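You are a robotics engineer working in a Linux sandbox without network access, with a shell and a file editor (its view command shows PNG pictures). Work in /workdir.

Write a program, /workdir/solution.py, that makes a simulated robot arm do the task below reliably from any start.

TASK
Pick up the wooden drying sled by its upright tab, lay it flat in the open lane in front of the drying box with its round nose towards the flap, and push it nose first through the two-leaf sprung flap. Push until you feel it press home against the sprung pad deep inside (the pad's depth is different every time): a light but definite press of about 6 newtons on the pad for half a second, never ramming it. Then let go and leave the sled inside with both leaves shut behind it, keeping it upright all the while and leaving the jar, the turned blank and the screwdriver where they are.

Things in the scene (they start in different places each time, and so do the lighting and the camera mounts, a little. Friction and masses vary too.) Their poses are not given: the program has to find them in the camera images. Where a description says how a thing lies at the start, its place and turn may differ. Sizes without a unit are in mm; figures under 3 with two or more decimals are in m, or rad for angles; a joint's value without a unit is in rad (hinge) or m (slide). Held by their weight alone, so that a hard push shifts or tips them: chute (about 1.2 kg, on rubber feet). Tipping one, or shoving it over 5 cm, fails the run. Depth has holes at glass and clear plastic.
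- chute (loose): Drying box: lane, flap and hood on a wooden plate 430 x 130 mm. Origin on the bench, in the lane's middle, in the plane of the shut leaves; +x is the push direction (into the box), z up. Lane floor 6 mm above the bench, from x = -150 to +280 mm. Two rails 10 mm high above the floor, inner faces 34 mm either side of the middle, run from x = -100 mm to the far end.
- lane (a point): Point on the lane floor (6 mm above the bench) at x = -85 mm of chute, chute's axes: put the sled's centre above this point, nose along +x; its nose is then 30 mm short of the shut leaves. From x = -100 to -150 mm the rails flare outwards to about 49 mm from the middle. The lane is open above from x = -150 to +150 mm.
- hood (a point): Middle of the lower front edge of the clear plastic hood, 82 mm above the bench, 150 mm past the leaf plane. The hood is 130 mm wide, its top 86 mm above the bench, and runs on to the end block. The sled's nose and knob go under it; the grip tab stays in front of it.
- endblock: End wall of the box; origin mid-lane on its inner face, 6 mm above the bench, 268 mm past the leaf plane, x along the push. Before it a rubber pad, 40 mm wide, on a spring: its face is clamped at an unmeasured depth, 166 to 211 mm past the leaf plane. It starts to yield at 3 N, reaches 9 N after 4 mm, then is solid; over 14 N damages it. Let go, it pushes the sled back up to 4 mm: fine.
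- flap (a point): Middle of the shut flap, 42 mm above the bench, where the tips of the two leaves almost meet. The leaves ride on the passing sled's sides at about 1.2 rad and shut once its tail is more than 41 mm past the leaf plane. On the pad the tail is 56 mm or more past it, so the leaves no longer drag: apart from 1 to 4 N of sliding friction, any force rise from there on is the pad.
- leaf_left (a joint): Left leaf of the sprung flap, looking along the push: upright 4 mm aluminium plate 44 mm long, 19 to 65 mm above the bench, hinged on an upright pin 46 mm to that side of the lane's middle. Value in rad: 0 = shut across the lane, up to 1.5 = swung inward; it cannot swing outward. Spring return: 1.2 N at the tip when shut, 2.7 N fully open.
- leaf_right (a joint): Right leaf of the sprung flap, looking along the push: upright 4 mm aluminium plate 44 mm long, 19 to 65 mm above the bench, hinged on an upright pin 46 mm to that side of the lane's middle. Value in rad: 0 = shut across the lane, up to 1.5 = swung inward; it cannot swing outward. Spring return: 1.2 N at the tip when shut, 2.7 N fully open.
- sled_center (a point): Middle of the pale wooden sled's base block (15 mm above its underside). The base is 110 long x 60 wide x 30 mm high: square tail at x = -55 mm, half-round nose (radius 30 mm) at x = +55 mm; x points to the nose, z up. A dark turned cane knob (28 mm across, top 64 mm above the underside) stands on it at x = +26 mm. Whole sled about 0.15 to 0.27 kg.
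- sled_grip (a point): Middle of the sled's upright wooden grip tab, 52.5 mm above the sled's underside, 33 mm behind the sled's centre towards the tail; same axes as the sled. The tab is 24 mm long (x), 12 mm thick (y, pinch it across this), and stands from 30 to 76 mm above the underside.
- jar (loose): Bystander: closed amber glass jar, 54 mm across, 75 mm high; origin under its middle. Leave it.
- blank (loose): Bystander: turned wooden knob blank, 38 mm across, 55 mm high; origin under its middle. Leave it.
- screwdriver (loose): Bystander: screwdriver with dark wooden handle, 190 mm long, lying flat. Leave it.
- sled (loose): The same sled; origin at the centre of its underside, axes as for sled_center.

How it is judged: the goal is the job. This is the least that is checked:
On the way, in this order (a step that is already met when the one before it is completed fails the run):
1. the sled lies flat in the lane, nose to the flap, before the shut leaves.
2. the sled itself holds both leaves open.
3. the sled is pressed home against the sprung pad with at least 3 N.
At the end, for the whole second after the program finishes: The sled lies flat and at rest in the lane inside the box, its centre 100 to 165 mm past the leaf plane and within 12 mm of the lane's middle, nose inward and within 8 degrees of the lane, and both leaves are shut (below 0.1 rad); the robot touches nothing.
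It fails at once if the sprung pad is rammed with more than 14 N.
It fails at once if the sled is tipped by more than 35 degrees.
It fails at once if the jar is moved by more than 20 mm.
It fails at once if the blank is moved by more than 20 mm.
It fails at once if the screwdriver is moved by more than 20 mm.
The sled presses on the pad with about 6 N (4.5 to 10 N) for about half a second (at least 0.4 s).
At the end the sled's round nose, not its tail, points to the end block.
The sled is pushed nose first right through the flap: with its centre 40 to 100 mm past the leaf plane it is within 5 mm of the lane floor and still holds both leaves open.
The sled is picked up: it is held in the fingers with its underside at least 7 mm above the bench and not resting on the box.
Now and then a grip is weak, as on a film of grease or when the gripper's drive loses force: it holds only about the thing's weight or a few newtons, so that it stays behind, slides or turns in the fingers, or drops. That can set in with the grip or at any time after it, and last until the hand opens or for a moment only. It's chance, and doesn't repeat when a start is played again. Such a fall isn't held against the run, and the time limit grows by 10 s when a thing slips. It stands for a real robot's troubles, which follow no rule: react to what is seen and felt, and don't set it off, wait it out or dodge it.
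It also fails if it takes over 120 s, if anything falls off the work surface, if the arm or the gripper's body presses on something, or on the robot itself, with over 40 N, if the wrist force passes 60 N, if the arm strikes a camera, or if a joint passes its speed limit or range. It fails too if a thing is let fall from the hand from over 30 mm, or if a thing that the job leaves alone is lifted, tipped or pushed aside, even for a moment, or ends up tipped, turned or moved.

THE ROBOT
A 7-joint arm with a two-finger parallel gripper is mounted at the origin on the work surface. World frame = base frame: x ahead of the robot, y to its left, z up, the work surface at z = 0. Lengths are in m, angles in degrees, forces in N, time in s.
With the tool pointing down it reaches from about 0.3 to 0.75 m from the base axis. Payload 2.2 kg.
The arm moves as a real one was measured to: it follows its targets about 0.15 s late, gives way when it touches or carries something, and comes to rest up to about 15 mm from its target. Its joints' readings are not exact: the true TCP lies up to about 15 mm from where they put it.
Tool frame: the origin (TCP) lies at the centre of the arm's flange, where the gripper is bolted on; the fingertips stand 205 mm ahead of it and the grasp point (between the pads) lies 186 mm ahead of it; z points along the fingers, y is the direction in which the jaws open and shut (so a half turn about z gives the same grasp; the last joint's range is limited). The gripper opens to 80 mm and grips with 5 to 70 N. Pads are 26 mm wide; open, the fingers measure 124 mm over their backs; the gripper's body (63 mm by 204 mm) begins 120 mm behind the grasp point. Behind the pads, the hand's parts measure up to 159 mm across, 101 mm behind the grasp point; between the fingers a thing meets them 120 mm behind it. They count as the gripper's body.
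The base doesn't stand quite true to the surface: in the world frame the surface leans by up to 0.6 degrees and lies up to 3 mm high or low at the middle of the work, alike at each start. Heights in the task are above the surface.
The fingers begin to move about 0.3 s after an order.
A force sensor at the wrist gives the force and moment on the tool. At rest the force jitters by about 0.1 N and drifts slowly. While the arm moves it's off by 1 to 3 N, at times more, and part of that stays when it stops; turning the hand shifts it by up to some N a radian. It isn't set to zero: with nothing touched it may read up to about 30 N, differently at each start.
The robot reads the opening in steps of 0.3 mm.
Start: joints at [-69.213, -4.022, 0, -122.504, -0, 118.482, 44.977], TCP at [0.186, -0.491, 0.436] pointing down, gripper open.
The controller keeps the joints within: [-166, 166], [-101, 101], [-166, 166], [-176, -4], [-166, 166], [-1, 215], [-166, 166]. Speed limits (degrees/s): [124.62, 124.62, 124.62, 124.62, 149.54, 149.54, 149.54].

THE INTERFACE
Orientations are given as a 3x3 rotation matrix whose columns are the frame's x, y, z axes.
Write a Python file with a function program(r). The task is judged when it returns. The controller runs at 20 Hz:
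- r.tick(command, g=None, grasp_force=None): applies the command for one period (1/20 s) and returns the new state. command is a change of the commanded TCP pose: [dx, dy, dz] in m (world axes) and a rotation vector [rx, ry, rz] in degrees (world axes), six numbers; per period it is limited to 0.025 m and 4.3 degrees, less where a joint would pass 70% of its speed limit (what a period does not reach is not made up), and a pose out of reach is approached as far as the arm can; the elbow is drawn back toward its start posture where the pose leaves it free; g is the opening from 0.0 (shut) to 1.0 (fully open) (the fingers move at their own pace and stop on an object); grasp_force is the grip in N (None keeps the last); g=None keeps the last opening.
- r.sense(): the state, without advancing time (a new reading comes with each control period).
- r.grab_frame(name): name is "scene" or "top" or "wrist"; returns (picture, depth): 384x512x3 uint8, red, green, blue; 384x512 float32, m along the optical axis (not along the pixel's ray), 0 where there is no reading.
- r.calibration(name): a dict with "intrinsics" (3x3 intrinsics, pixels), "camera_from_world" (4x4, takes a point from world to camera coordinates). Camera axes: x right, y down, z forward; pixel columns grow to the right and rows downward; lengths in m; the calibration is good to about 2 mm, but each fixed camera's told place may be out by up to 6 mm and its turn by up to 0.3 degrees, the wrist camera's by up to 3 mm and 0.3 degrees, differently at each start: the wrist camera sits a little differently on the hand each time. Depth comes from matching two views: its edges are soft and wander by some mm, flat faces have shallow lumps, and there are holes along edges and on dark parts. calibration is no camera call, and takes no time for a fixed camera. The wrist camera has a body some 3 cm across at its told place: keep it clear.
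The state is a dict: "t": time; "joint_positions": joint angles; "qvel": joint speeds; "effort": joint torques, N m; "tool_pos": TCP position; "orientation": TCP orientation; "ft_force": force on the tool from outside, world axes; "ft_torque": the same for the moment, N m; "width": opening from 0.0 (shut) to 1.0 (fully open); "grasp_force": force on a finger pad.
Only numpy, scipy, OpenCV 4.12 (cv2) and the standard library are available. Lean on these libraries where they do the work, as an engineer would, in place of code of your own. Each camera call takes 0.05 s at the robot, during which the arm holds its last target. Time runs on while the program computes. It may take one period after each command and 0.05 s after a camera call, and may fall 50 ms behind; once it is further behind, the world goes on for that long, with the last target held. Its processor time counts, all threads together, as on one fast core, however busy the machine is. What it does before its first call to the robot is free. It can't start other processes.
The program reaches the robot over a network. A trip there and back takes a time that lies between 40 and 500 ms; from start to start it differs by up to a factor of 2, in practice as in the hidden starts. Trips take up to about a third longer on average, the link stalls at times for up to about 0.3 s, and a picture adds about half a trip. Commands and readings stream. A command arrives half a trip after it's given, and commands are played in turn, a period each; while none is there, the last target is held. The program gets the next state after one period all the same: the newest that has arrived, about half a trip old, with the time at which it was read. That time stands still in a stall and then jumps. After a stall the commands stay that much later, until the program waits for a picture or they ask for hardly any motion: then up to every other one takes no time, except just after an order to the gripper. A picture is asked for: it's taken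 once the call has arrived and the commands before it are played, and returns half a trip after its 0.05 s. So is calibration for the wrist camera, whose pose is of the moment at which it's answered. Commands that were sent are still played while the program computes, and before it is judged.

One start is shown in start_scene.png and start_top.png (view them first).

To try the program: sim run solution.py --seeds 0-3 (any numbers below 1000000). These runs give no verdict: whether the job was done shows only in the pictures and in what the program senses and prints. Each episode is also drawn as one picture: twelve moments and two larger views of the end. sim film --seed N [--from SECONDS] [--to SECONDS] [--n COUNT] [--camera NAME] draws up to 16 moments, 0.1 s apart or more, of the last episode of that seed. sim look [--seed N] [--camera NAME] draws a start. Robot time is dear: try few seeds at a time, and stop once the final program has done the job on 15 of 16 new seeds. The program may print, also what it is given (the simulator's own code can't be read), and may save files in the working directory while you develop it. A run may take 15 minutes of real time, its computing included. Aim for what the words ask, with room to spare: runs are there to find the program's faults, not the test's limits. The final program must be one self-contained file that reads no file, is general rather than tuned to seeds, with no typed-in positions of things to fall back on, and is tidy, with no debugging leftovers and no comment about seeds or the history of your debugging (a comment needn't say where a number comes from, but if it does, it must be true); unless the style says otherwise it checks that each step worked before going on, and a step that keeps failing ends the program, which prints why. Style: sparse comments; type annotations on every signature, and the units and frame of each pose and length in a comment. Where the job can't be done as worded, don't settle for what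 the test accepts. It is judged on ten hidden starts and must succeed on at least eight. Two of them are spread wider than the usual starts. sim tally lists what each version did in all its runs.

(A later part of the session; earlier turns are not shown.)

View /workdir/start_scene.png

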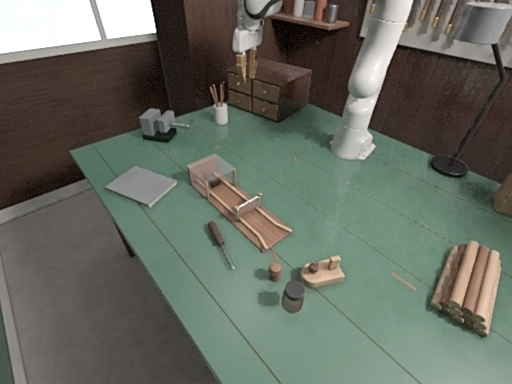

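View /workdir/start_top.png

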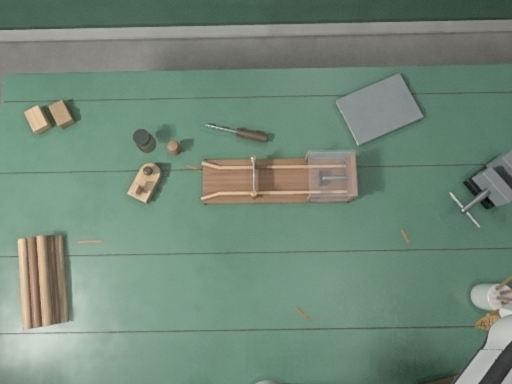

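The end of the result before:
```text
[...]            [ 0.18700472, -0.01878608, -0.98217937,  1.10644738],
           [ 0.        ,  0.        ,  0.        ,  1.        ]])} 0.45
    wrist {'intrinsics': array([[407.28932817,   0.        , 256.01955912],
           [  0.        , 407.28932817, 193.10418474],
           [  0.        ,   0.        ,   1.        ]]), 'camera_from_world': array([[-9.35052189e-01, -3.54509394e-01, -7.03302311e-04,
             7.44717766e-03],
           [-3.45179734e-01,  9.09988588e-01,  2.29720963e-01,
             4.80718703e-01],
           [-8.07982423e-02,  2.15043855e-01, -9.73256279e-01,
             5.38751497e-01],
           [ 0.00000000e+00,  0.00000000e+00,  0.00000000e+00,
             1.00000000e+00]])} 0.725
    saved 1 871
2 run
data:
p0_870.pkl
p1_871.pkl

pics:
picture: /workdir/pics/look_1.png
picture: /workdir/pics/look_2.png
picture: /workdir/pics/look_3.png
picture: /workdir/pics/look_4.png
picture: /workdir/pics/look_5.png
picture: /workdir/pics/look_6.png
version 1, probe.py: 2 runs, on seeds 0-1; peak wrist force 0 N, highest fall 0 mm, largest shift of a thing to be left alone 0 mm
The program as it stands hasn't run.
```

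```bash
cd /workdir; for s in 8 9 10 11 12 13; do sim look --seed $s --camera top; done; python3 -c "
import cv2,numpy as np,pickle
im=[cv2.imread(f'pics/look_{i}.png') for i in range(1,13)]
print(im[0].shape)
cv2.imwrite('m.png',np.vstack([np.hstack(im[i:i+3]) for i in (0,3,6,9)]))
d=pickle.load(open('data/p0_870.pkl','rb'))
rows=[]
for n in ('top','scene','wrist'):
    rgb,dep=d[n];K=d[n+'_cal']['intrinsics'];T=np.linalg.inv(d[n+'_cal']['camera_from_world'])
    print(n,T[:3,3])
    v,u=np.mgrid[:384,:512];P=np.stack([(u-K[0,2])/K[0,0]*dep,(v-K[1,2])/K[1,1]*dep,dep],-1)@T[:3,:3].T+T[:3,3]
    h=cv2.applyColorMap(np.clip((P[...,2]+.01)/.1*255,0,255).astype('u1'),cv2.COLORMAP_TURBO);h[dep==0]=0
    rows.append(np.hstack([rgb[...,::-1],h]))
cv2.imwrite('m2.png',cv2.resize(np.vstack(rows),None,fx=1.6,fy=1.6))
s=d['s'];M=np.eye(4);M[:3,:3]=s['orientation'];M[:3,3]=s['tool_pos'];print(np.linalg.inv(M)@T)
"
```

View /workdir/m.png

View /workdir/m2.png

```text
picture: /workdir/pics/look_7.png
picture: /workdir/pics/look_8.png
picture: /workdir/pics/look_9.png
picture: /workdir/pics/look_10.png
picture: /workdir/pics/look_11.png
picture: /workdir/pics/look_12.png
(384, 512, 3)
top [ 0.35975636 -0.00521181  1.21258473]
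scene [1.04493651 0.49315832 0.66448842]
wrist [ 0.21642797 -0.5506636   0.41391911]
[[-3.83518018e-04 -9.74195020e-01 -2.25707588e-01  6.60335511e-02]
 [ 9.99999676e-01 -2.13884576e-04 -7.76015579e-04 -6.90644942e-03]
 [ 7.07715140e-04 -2.25707813e-01  9.74194787e-01  1.99728596e-02]
 [ 0.00000000e+00  0.00000000e+00  0.00000000e+00  1.00000000e+00]]
```

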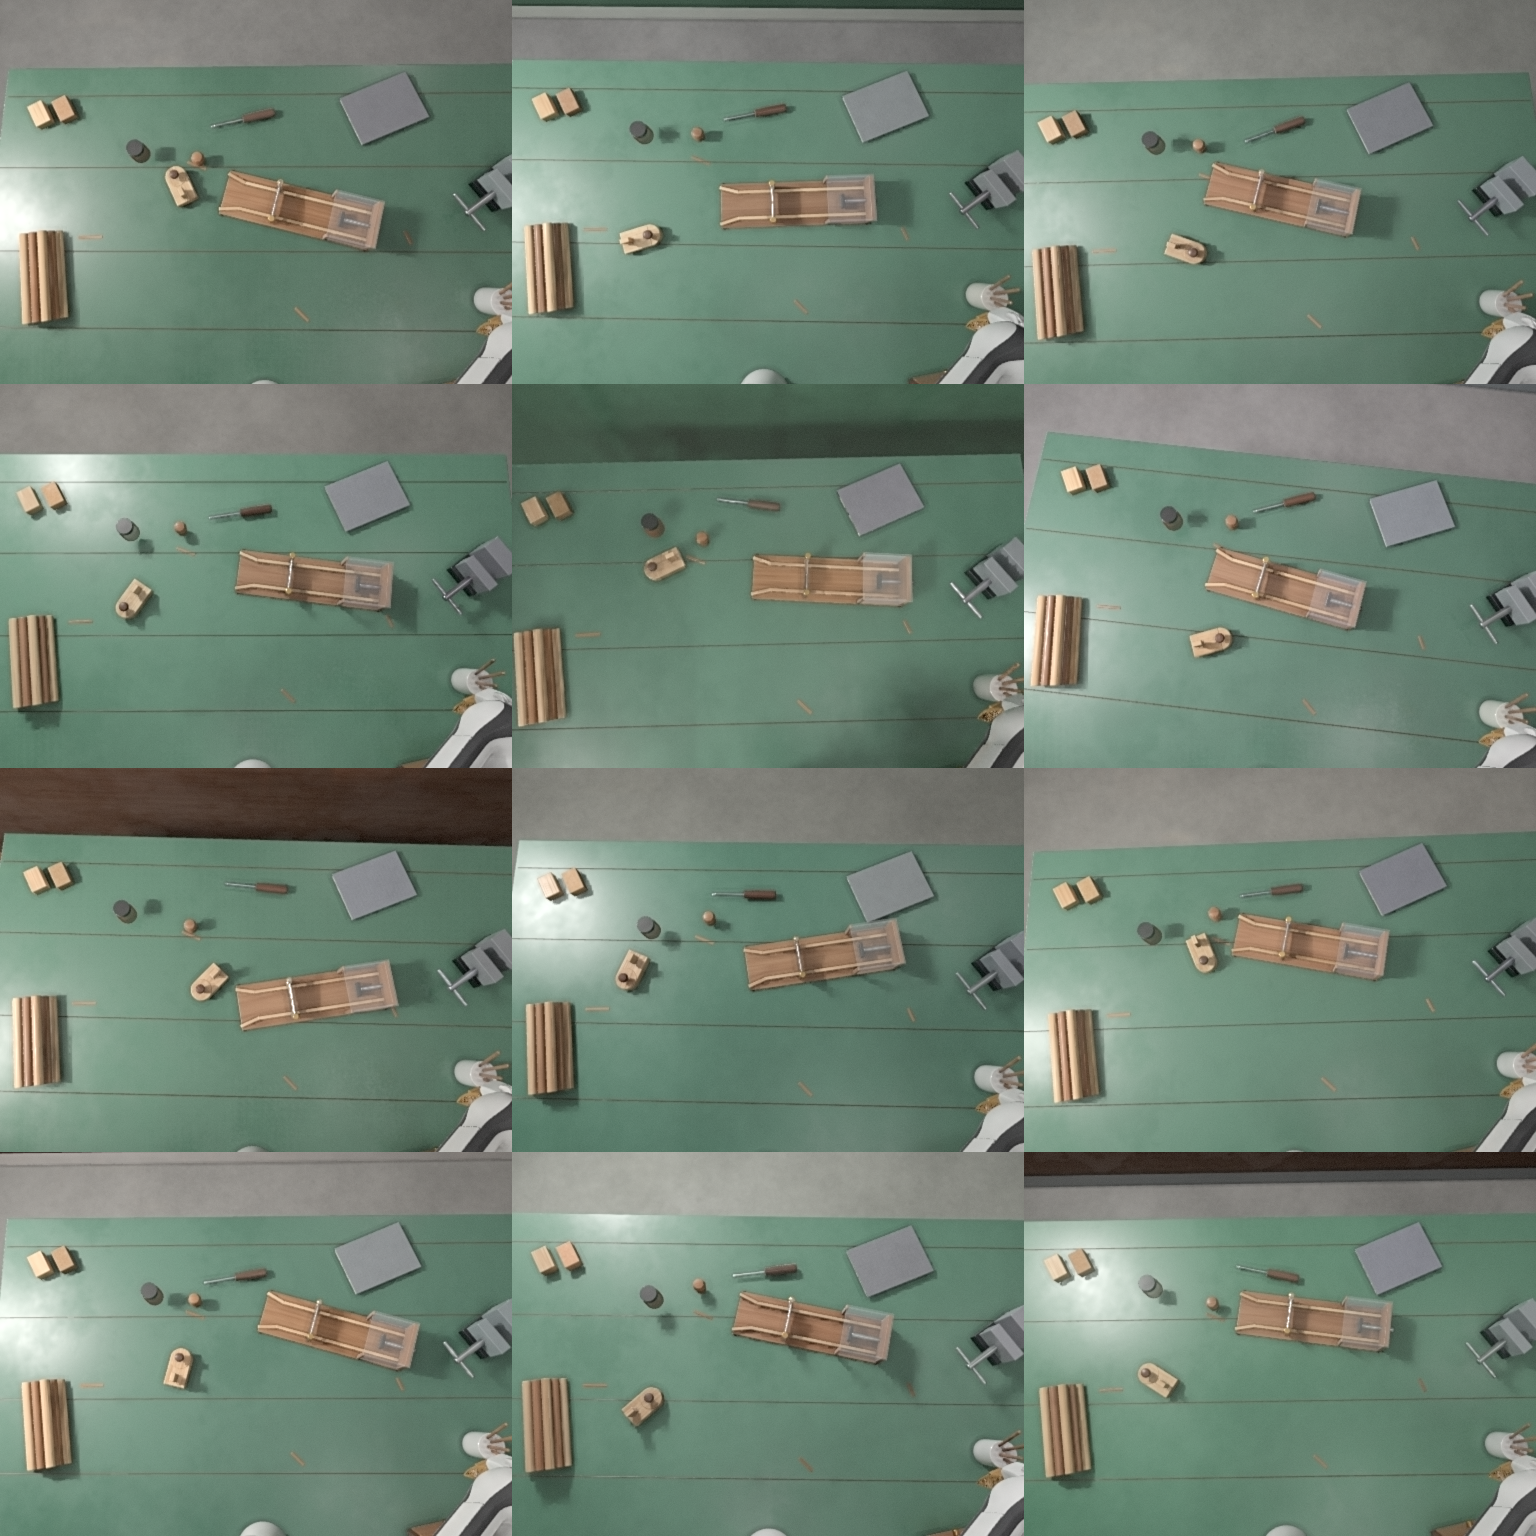

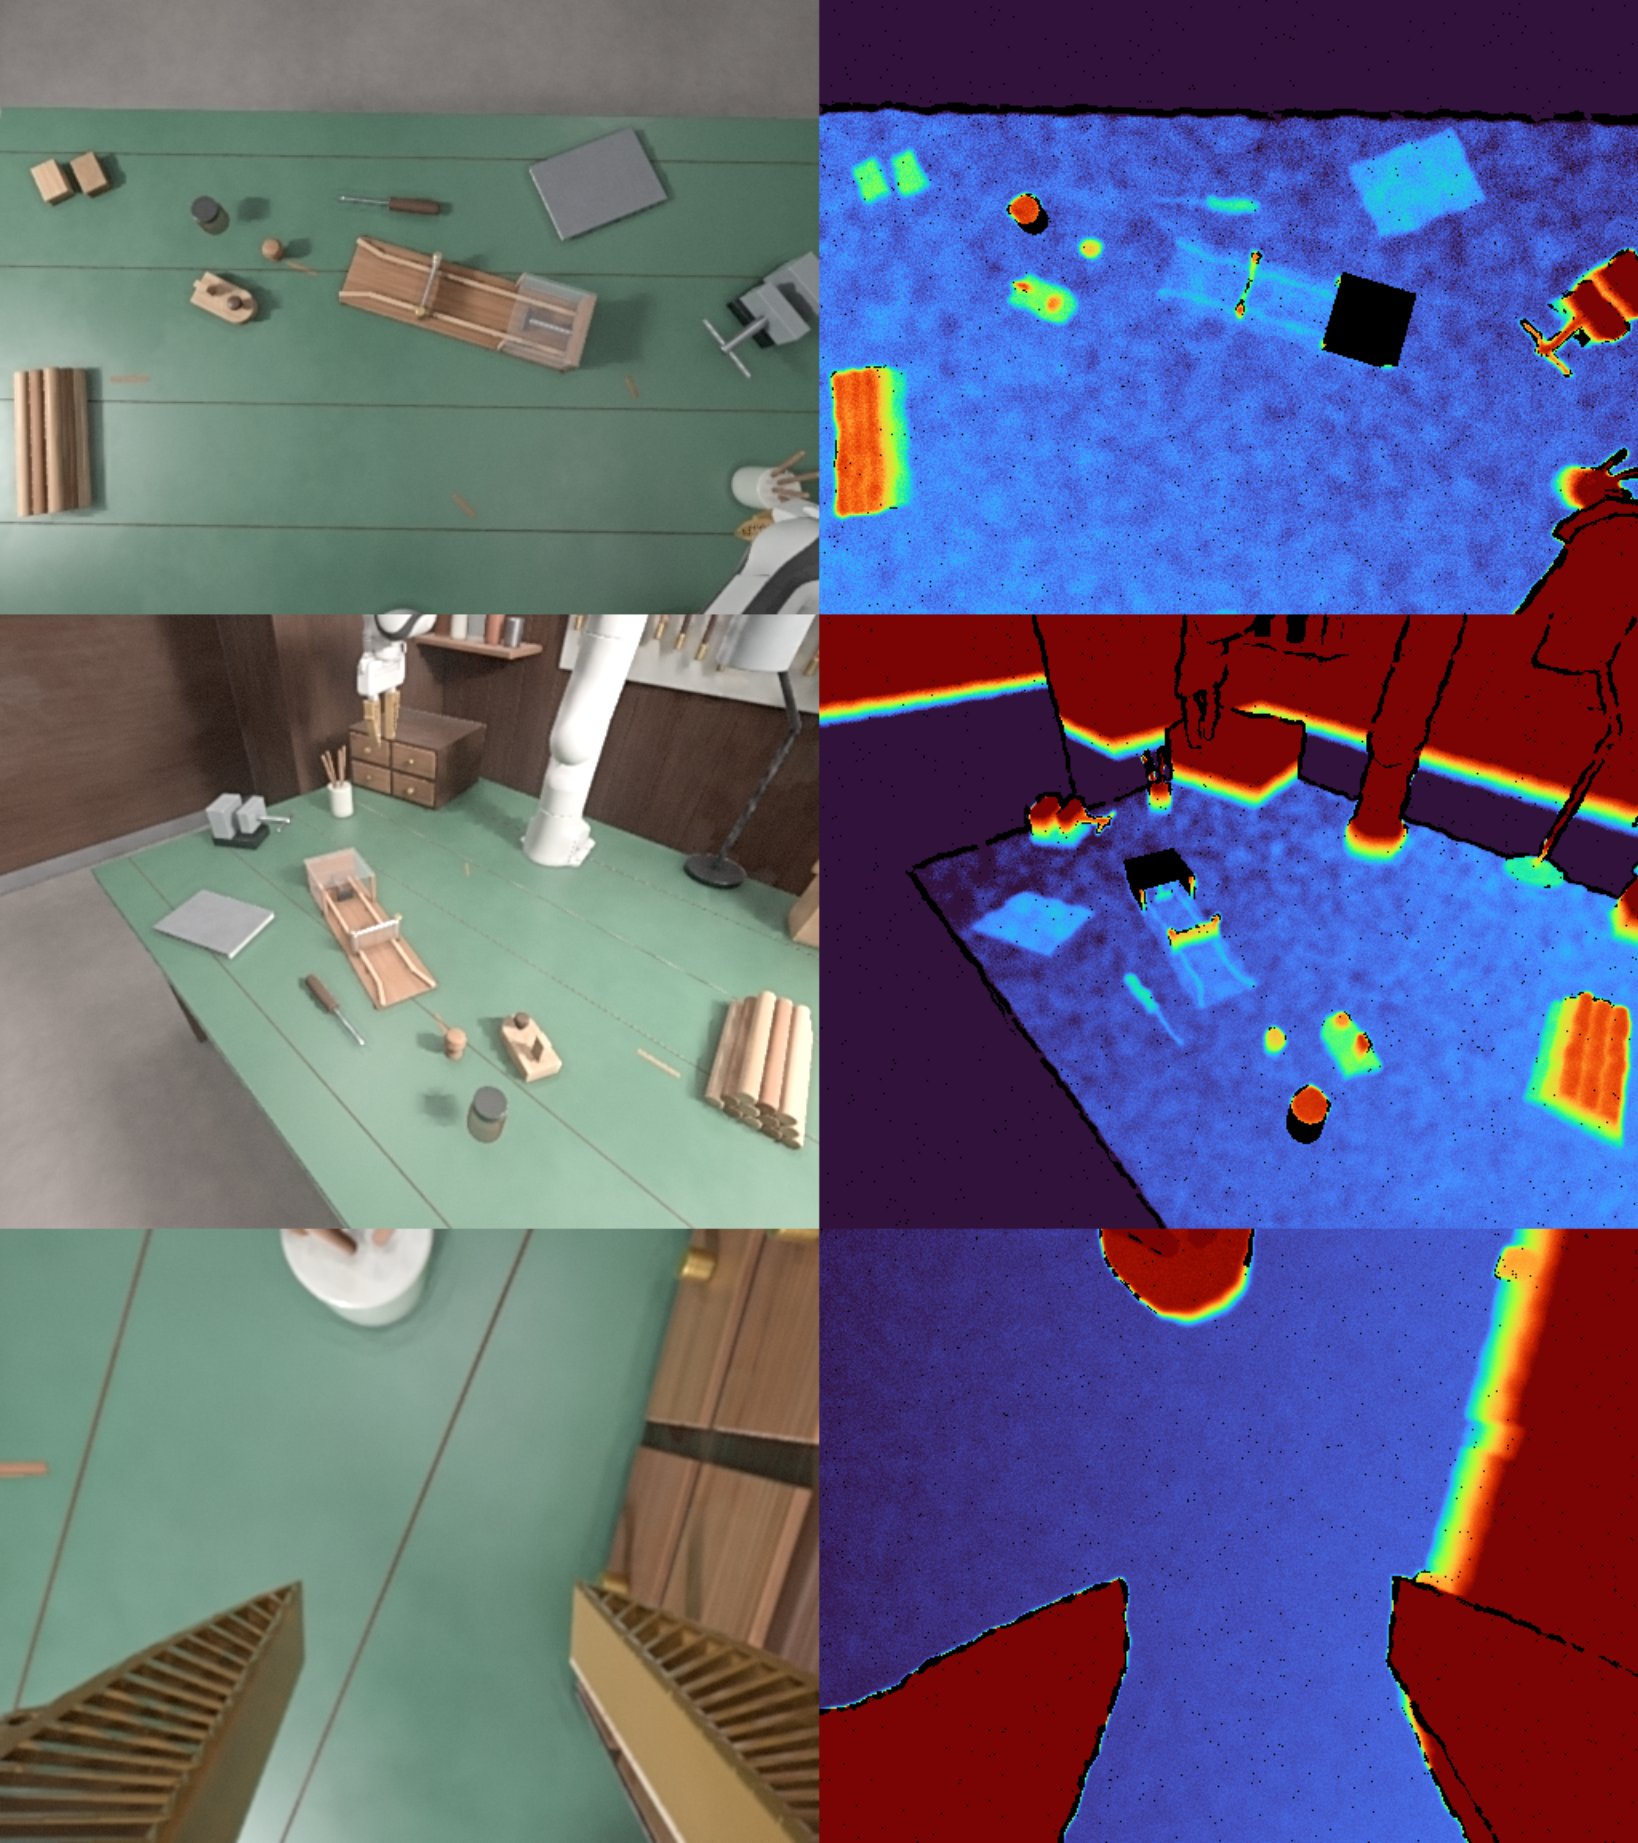

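```bash
cd /workdir; cat > base.py <<'E'
import numpy as np, cv2, time
from scipy.spatial.transform import Rotation
CELL=0.004; X0,Y0=0.15,-0.65; NX,NY=190,325
def cloud(dep,K,T):
    v,u=np.mgrid[:384,:512]
    return np.stack([(u-K[0,2])/K[0,0]*dep,(v-K[1,2])/K[1,1]*dep,dep],-1)@T[:3,:3].T+T[:3,3]
def plane(P):
    P=P[np.abs(P[:,2])<0.03][::7];A=np.c_[P[:,:2],np.ones(len(P))];keep=np.ones(len(P),bool)
    for tol in (0.012,0.006,0.004,0.003):
        c=np.linalg.lstsq(A[keep],P[keep,2],rcond=None)[0];keep=np.abs(A@c-P[:,2])<tol
    return c
def maps(rgb,dep,K,T):
    P=cloud(dep,K,T);c=plane(P[dep>0]);h=P[...,2]-P[...,:2]@c[:2]-c[2]
    R=cloud(np.ones_like(dep),K,T)-T[:3,3]
    G=T[:3,3]+R*((0.085-T[2,3])/R[...,2])[...,None]
    hole=cv2.morphologyEx((dep==0).astype('u1'),cv2.MORPH_OPEN,np.ones((5,5),'u1'))>0
    P[hole]=G[hole];ok=(dep>0)|hole
    ij=np.round((P[...,:2]-[X0,Y0])/CELL).astype(int);ok&=(ij>=0).all(-1)&(ij<[NX,NY]).all(-1)
    k=(ij[...,0]*NY+ij[...,1])[ok];n=np.bincount(k,minlength=NX*NY).reshape(NX,NY).astype('f4')
    f=rgb.astype('f4');wood=f[...,0]>f[...,1]*1.03
    out=[]
    for val in (np.where(hole,0.085,np.clip(h,-0.01,0.1)),wood&~hole,hole):
        s=np.bincount(k,val[ok],NX*NY).reshape(NX,NY).astype('f4')
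        out.append(np.where(n>0,s/np.maximum(n,1),cv2.blur(s,(3,3))/np.maximum(cv2.blur(n,(3,3)),1e-3)))
    return np.dstack([out[0]/0.03,out[1],out[2]]).astype('f4'),c
def sled_look(x,y):
    d=np.where(x>0.025,np.hypot(x-0.025,y)-0.03,np.maximum(np.abs(y)-0.03,-0.055-x))
    h=0.03*(d<0);h[np.hypot(x-0.026,y)<0.014]=0.06;h[(np.abs(x+0.033)<0.012)&(np.abs(y)<0.006)]=0.065
    return np.dstack([h/0.03,d<0,0*d]),d<0.012
def box_look(x,y):
    d=np.maximum(np.abs(x-0.065)-0.215,np.abs(y)-0.065);hood=(d<0)&(x>0.15)
    h=0.008*(d<0);h[hood]=0.085;h[(np.abs(x)<0.005)&(np.abs(y)<0.05)]=0.05
    return np.dstack([h/0.03,(d<0)&~hood,hood]),d<0.012
def search(M,look,rad,yaws):
    n=int(rad/CELL);a,b=np.mgrid[-n:n+1,-n:n+1]*CELL;best=(np.inf,None)
    sq=(M*M).sum(-1)
    for yaw in yaws:
        c,s=np.cos(yaw),np.sin(yaw);t,w=look(c*a+s*b,-s*a+c*b);w=w.astype('f4');t=t.astype('f4')*w[...,None]
        e=cv2.filter2D(sq,-1,w,borderType=cv2.BORDER_CONSTANT)+(t*t).sum()
        for k in range(3):
            if t[...,k].any(): e-=2*cv2.filter2D(M[...,k],-1,t[...,k],borderType=cv2.BORDER_CONSTANT)
        i,j=np.unravel_index(e.argmin(),e.shape);v=e[i,j]/(t*t).sum()
        if v<best[0]:best=(v,np.array([X0+i*CELL,Y0+j*CELL,yaw]))
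    return best
def find(M,look,rad):
    v,p=search(M,look,rad,np.radians(np.arange(0,360,10)))
    return search(M,look,rad,p[2]+np.radians(np.arange(-6,7,1.5)))
if __name__=='__main__':
    import pickle,glob
    for f in sorted(glob.glob('data/p*.pkl')):
        d=pickle.load(open(f,'rb'));t=time.process_time()
        M,c=maps(*d['top'],d['top_cal']['intrinsics'],np.linalg.inv(d['top_cal']['camera_from_world']))
        print(c,find(M,sled_look,0.08),find(M,box_look,0.3),time.process_time()-t)
E
python3 base.py
cat base.py | sed '/^if __name__/,$d' > probe2.py; cat >> probe2.py <<'E'
import pickle,os
def down(yaw):
    c,s=np.cos(yaw),np.sin(yaw);return np.array([[c,s,0],[s,-c,0],[0,0,-1.]])
def program(r):
    L=[];F={}
    rgb,dep=r.grab_frame('top');cal=r.calibration('top');F['top']=(rgb,dep,cal,r.sense())
    M,c=maps(rgb,dep,cal['intrinsics'],np.linalg.inv(cal['camera_from_world']))
    sl=find(M,sled_look,0.08)[1];bx=find(M,box_look,0.3)[1];print(sl,bx,c)
    s=r.sense();st={'p':s['tool_pos'].copy(),'y':np.arctan2(s['orientation'][1,0],s['orientation'][0,0]),'tag':''}
    def tick(d,g=None,f=None):
        s=r.tick([*d[:3],0,0,np.degrees(d[3])],g,f);st['p']=st['p']+d[:3];st['y']+=d[3];L.append((st['tag'],st['p'].copy(),st['y'],s));return s
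    def wait(n,g=None):
        for _ in range(n):s=tick(np.zeros(4),g)
        return s
    def move(p,y,v=0.25,lin=False):
        d=np.r_[p-st['p'],y-st['y']];n=int(max(np.linalg.norm(d[:3])/v,abs(d[3])/1.0,0.3)*20*(1 if lin else 1.5))
        u=np.linspace(0,1,n+1)
        if not lin:u=u*u*(3-2*u)
        for k in np.diff(u):tick(d*k)
    def snap(n):
        s=wait(20);F[n]=(*r.grab_frame('wrist'),r.calibration('wrist'),s)
        print(n,round(s['t'],1),(s['tool_pos']-st['p']).round(4),np.degrees(Rotation.from_matrix(s['orientation']@down(st['y']).T).as_rotvec()).round(2),s['ft_force'].round(1),s['joint_positions'].round(0))
    def at(o,x,z): return np.array([o[0]+x*np.cos(o[2]),o[1]+x*np.sin(o[2]),z])
    by=(bx[2]+np.pi)%(2*np.pi)-np.pi
    move(at(bx,-0.08,0.36),by);snap('boxf')
    move(at(bx,-0.03,0.36),by+np.pi);snap('boxb')
    move(at(bx,-0.118,0.31),by+np.pi);wait(1,0.15);snap('boxb_low')
    st['tag']='fast';move(at(bx,0.05,0.31),by+np.pi,0.03,True)
    st['tag']='slow';move(at(bx,0.08,0.31),by+np.pi,0.004,True)
    st['tag']='stop';wait(40)
    st['tag']='slow2';move(at(bx,0.09,0.31),by+np.pi,0.002,True)
    st['tag']='stop2';wait(30)
    st['tag']='mid';move(at(bx,0.12,0.31),by+np.pi,0.008,True)
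    st['tag']='stop3';wait(30);st['tag']=''
    move(at(bx,0.1,0.36),by+np.pi);wait(1,0.6)
    y=(sl[2]+np.radians(20))%np.pi-np.radians(20)
    move(at(sl,-0.033,0.36),y);snap('sled_hi')
    move(at(sl,-0.033,0.305),y);snap('sled_lo')
    pickle.dump((L,F,sl,bx),open(f'data/q{len(os.listdir("data"))}.pkl','wb'))
E
```

```text
[-0.00692374  0.0047244   0.00594871] (np.float32(0.105919376), array([0.598     , 0.33      , 4.26733002])) (np.float32(0.08275288), array([ 0.618     , -0.038     ,  4.44186295])) 1.150360283
[-0.00517418  0.00958208 -0.00850659] (np.float32(0.09221007), array([0.506     , 0.214     , 2.41728101])) (np.float32(0.08297185), array([ 0.566     , -0.074     ,  4.98291501])) 1.120179599
```

```bash
cd /workdir; sim run probe2.py --seeds 0-1; ls data; cat > plot.py <<'E'
import cv2,numpy as np
def plot(series,fn,W=1500,H=230):
    ims=[]
    for title,t,Y in series:
        Y=np.asarray(Y,float).reshape(len(t),-1);t=np.asarray(t,float);im=np.full((H,W,3),255,'u1');lo,hi=Y.min(),Y.max()+1e-6
        X=lambda a:(50+(a-t.min())/(np.ptp(t))*(W-60));Z=lambda a:(H-18-(a-lo)/(hi-lo)*(H-36))
        st=10**np.floor(np.log10((hi-lo)/2));st*=2 if (hi-lo)/st>10 else 1
        for g in np.arange(np.ceil(lo/st)*st,hi,st):
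            cv2.line(im,(50,int(Z(g))),(W,int(Z(g))),(220,)*3);cv2.putText(im,f'{g:.4g}',(0,int(Z(g))+4),0,.4,(0,0,0))
        for g in np.arange(np.ceil(t.min()),t.max(),2 if np.ptp(t)>30 else 1):
            cv2.line(im,(int(X(g)),0),(int(X(g)),H-14),(235,)*3);cv2.putText(im,f'{g:.0f}',(int(X(g))-6,H-3),0,.4,(0,0,0))
        for k in range(Y.shape[1]):cv2.polylines(im,[np.c_[X(t),Z(Y[:,k])].astype('i4')],False,[(0,0,220),(0,150,0),(220,0,0),(0,150,200),(200,0,200),(150,150,0),(0,0,0)][k],1,cv2.LINE_AA)
        cv2.putText(im,title,(60,13),0,.5,(0,0,0));ims.append(im)
    cv2.imwrite(fn,np.vstack(ims))
E
python3 -c "
from plot import *;import pickle
S=[];rows=[]
for f in ('q2','q3'):
    L,F,sl,bx=pickle.load(open(f'data/{f}.pkl','rb'))
    i=[k for k,l in enumerate(L) if l[0]];L=L[i[0]-10:i[-1]]
    t=[l[3]['t'] for l in L];c,s=np.cos(bx[2]),np.sin(bx[2]);R=np.array([[c,-s,0],[s,c,0],[0,0,1]])
    g=lambda k:np.array([l[3][k] for l in L])
    S+=[('F',t,(g('ft_force')-g('ft_force')[0])@R),('M',t,(g('ft_torque')-g('ft_torque')[0])@R),('err mm',t,1000*(g('tool_pos')-np.array([l[1] for l in L]))@R)]
    rows.append(np.hstack([F[n][0][...,::-1] for n in ('boxf','boxb','boxb_low','sled_lo')]))
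plot(S,'m.png');cv2.imwrite('m2.png',np.vstack(rows))
"
```

View /workdir/m.png

View /workdir/m2.png

```text
seed 0: ran (52.04 s, 1.07 s of it while the program computed)
  peaks (forces smoothed over 0.04 s; joint_speed as a share of its limit): {'wrist_N': 2.06, 'joint_speed': 0.39}
  printed:
    [0.598      0.33       4.29350996] [ 0.618      -0.038       4.44186295] [-0.00686231  0.00460969  0.0060725 ]
    boxf 6.6 [-0.0019 -0.0003 -0.0023] [-0.3  -0.85  1.06] [ 5.   4.6 -9.4] [ -10.   20.   15. -104.   -6.  124.  157.]
    boxb 13.1 [ 0.0069  0.0007 -0.0033] [-0.42 -0.29 -0.73] [-0.7 -0.9 -9.5] [ -10.   19.   10. -105.   -4.  124.  -27.]
    boxb_low 15.6 [-0.0016 -0.     -0.0013] [0.06 0.45 0.9 ] [-0.9 -1.3 -9.4] [   1.   25.    7. -102.   -3.  127.  -22.]
    sled_hi 47.5 [-0.0015 -0.0007 -0.0009] [ 0.92 -0.79  1.09] [-1.3 -0.5 -9.4] [ 25.  32.   7. -84.  -3. 117.  10.]
    sled_lo 49.8 [ 0.0013  0.0012 -0.0028] [-0.64  0.55  0.79] [-1.2 -0.5 -9.5] [ 28.  36.   4. -85.  -3. 120.  10.]
seed 1: ran (50.28 s, 1.07 s of it while the program computed)
  peaks (forces smoothed over 0.04 s; joint_speed as a share of its limit): {'wrist_N': 2.17, 'joint_speed': 0.39}
  printed:
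    [0.506      0.214      2.36492114] [ 0.566      -0.074       4.98291501] [-0.00535166  0.00955613 -0.00844053]
    boxf 6.0 [-0.0033 -0.0003 -0.0006] [0.47 0.52 0.87] [ 0.6 -5.5 -2.4] [ -19.    4.   19. -125.   -1.  128.  120.]
    boxb 12.5 [-0.0034  0.001  -0.0002] [-0.28 -0.06 -0.91] [-2.2 -0.8 -2.3] [ -10.    6.    5. -122.   -1.  128.  -63.]
    boxb_low 14.9 [ 0.0016 -0.0002 -0.0015] [0.04 1.33 0.89] [-2.1 -0.8 -2.2] [  -2.    8.    6. -128.   -1.  134.  -57.]
    sled_hi 45.9 [-0.002  -0.0005 -0.0011] [0.45 1.38 0.56] [-3.1 -2.1 -2. ] [   9.    7.   11. -121.   -1.  126.  -71.]
    sled_lo 48.1 [ 0.0009  0.0004 -0.0032] [0.43 1.4  0.59] [-3.1 -2.1 -2. ] [  13.   12.    6. -123.   -1.  134.  -71.]
seed 0 drawn, picture: /workdir/pics/film_4_0.png
seed 1 drawn, picture: /workdir/pics/film_4_1.png
2 run
p0_870.pkl
p1_871.pkl
q2.pkl
q3.pkl
```

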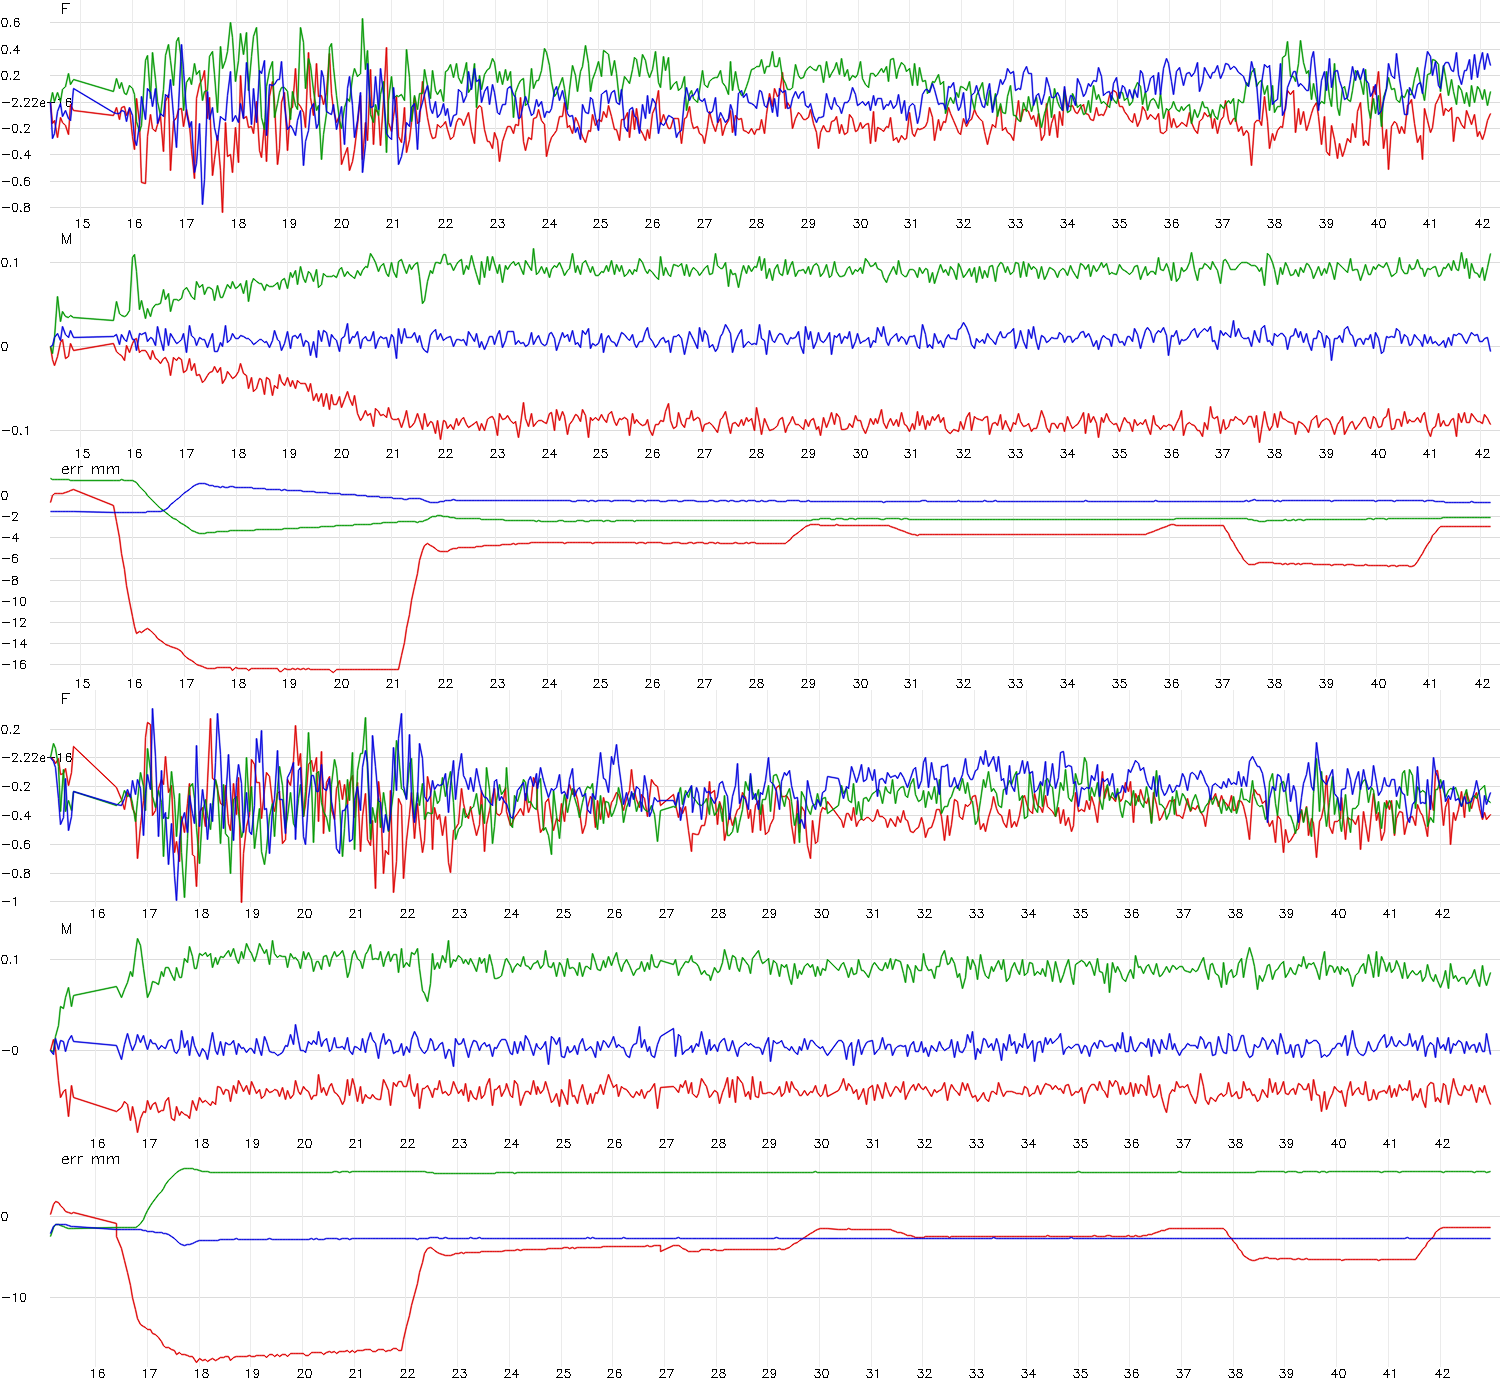

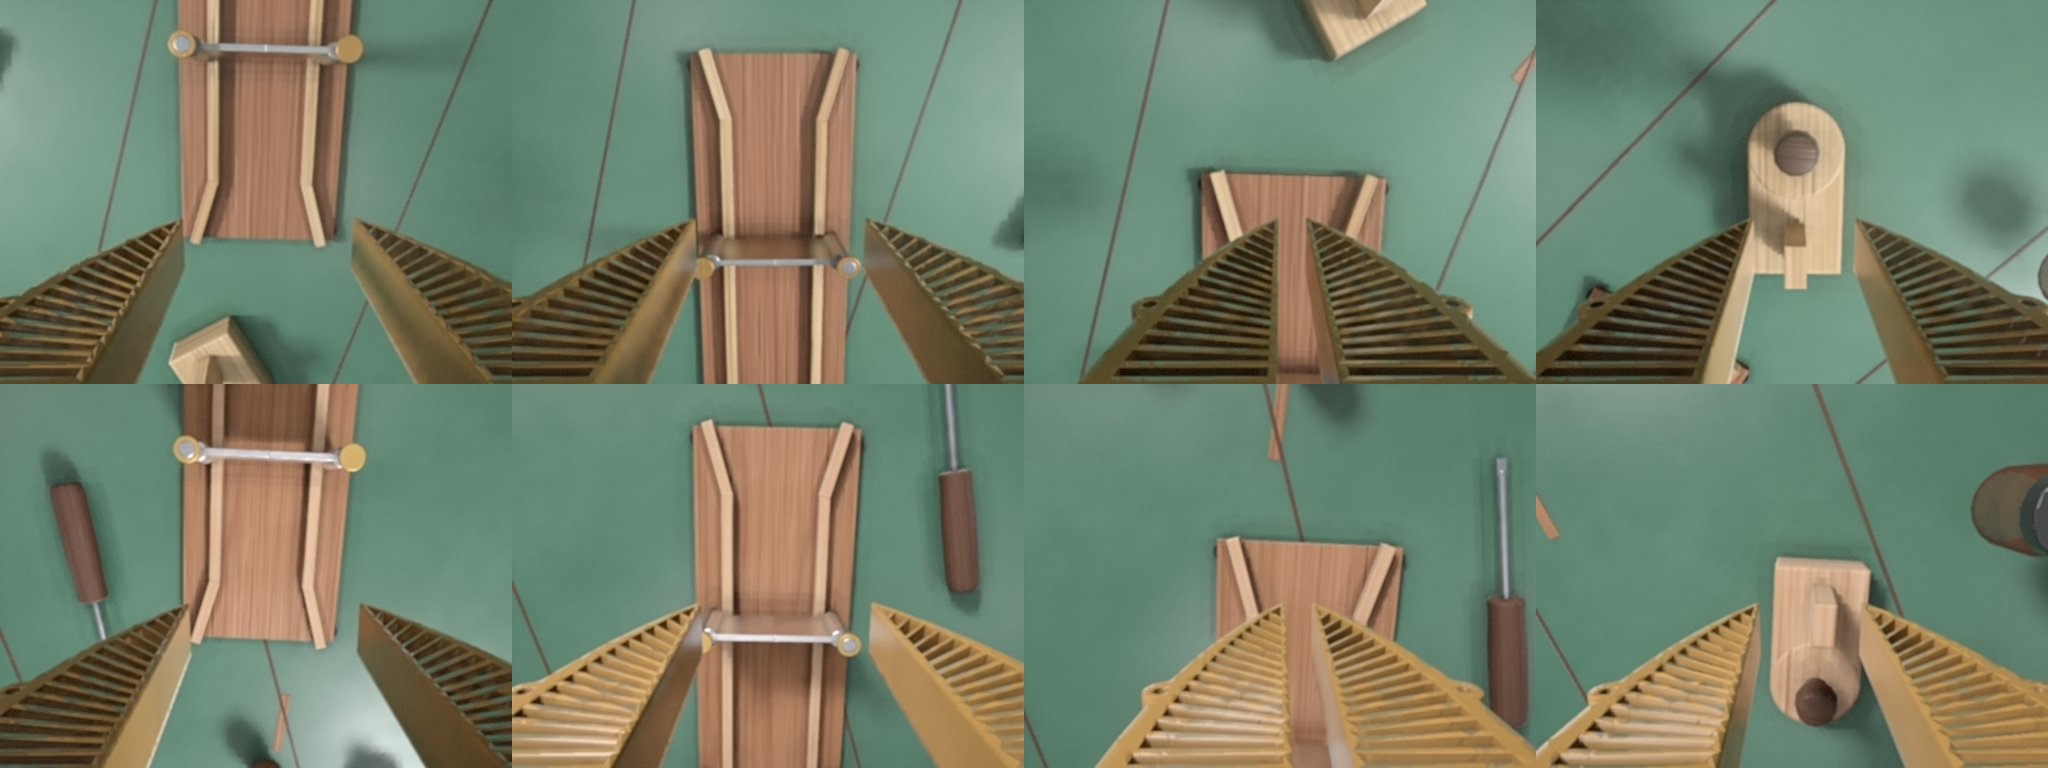

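```bash
cd /workdir; python3 -c "
from base import *;import pickle
rows=[]
for f in ('q2','q3'):
    L,F,sl,bx=pickle.load(open(f'data/{f}.pkl','rb'));row=[]
    for n in ('boxf','boxb','boxb_low','sled_hi','sled_lo'):
        rgb,dep,cal,s=F[n];T=np.linalg.inv(cal['camera_from_world']);P=cloud(dep,cal['intrinsics'],T);c=plane(P[dep>0])
        h=P[...,2]-P[...,:2]@c[:2]-c[2]
        M=np.eye(4);M[:3,:3]=s['orientation'];M[:3,3]=s['tool_pos'];C=np.linalg.inv(M)@T
        Q=cloud(dep,cal['intrinsics'],C);w=s['width']*0.04
        o=[]
        for sg in (1,-1):
            m=(dep>0)&(abs(Q[...,0])<0.007)&(Q[...,2]>0.15)&(Q[...,2]<0.195)&(abs(Q[...,1]*sg-w)<0.006)
            o+=[m.sum(),round(1000*(np.median(Q[m][:,1])-sg*w),2)]
        print(f,n,c.round(4),round(c@[*T[:2,3],1],4),C[:3,3].round(4),o,np.std(h[(abs(h)<.003)&(dep>0)]).round(5))
        im=cv2.applyColorMap(np.clip((h+.01)/.1*255,0,255).astype('u1'),cv2.COLORMAP_TURBO);im[dep==0]=0
        im[cv2.Canny(rgb,80,200)>0]=255
        if n in('boxb','sled_lo'):row.append(im)
    rows.append(np.hstack(row))
cv2.imwrite('m.png',cv2.resize(np.vstack(rows),None,fx=1.8,fy=1.8,interpolation=0))
"
```

View /workdir/m.png

```text
q2 boxf [ 0.0009 -0.0154 -0.001 ] 0.0004 [ 0.0661 -0.0072  0.02  ] [np.int64(1054), np.float64(-1.33), np.int64(821), np.float64(-1.39)] 0.0008
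q2 boxb [ 0.0011 -0.0352 -0.0021] -0.0022 [ 0.066  -0.0069  0.0201] [np.int64(1069), np.float64(-1.43), np.int64(824), np.float64(-1.35)] 0.0013
q2 boxb_low [ 0.0007 -0.0198 -0.0001] -0.0018 [ 0.0661 -0.0069  0.0202] [np.int64(9), np.float64(4.27), np.int64(1), np.float64(-3.01)] 0.00074
q2 sled_hi [ 0.0089 -0.0199 -0.0008] -0.0012 [ 0.0659 -0.0069  0.0204] [np.int64(740), np.float64(-1.42), np.int64(457), np.float64(-1.45)] 0.00078
q2 sled_lo [ 0.0083 -0.0186 -0.0007] -0.001 [ 0.066  -0.0069  0.0204] [np.int64(711), np.float64(-1.23), np.int64(446), np.float64(-1.48)] 0.00073
q3 boxf [ 0.0074 -0.0211 -0.0051] 0.0001 [ 0.0657 -0.0071  0.0203] [np.int64(1230), np.float64(1.04), np.int64(744), np.float64(0.86)] 0.00082
q3 boxb [-0.0079 -0.0359  0.0045] -0.0026 [ 0.066 -0.007  0.02 ] [np.int64(1148), np.float64(1.72), np.int64(711), np.float64(1.46)] 0.00134
q3 boxb_low [-0.0013 -0.0243  0.0017] -0.0026 [ 0.0657 -0.0067  0.0207] [np.int64(158), np.float64(-0.62), np.int64(30), np.float64(-0.28)] 0.00075
q3 sled_hi [ 0.0109 -0.0204  0.0013] -0.0005 [ 0.0661 -0.0065  0.0206] [np.int64(849), np.float64(3.58), np.int64(410), np.float64(3.18)] 0.00078
q3 sled_lo [ 0.0091 -0.0183  0.0018] -0.0002 [ 0.0661 -0.0068  0.0202] [np.int64(808), np.float64(1.87), np.int64(379), np.float64(1.45)] 0.00073
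```

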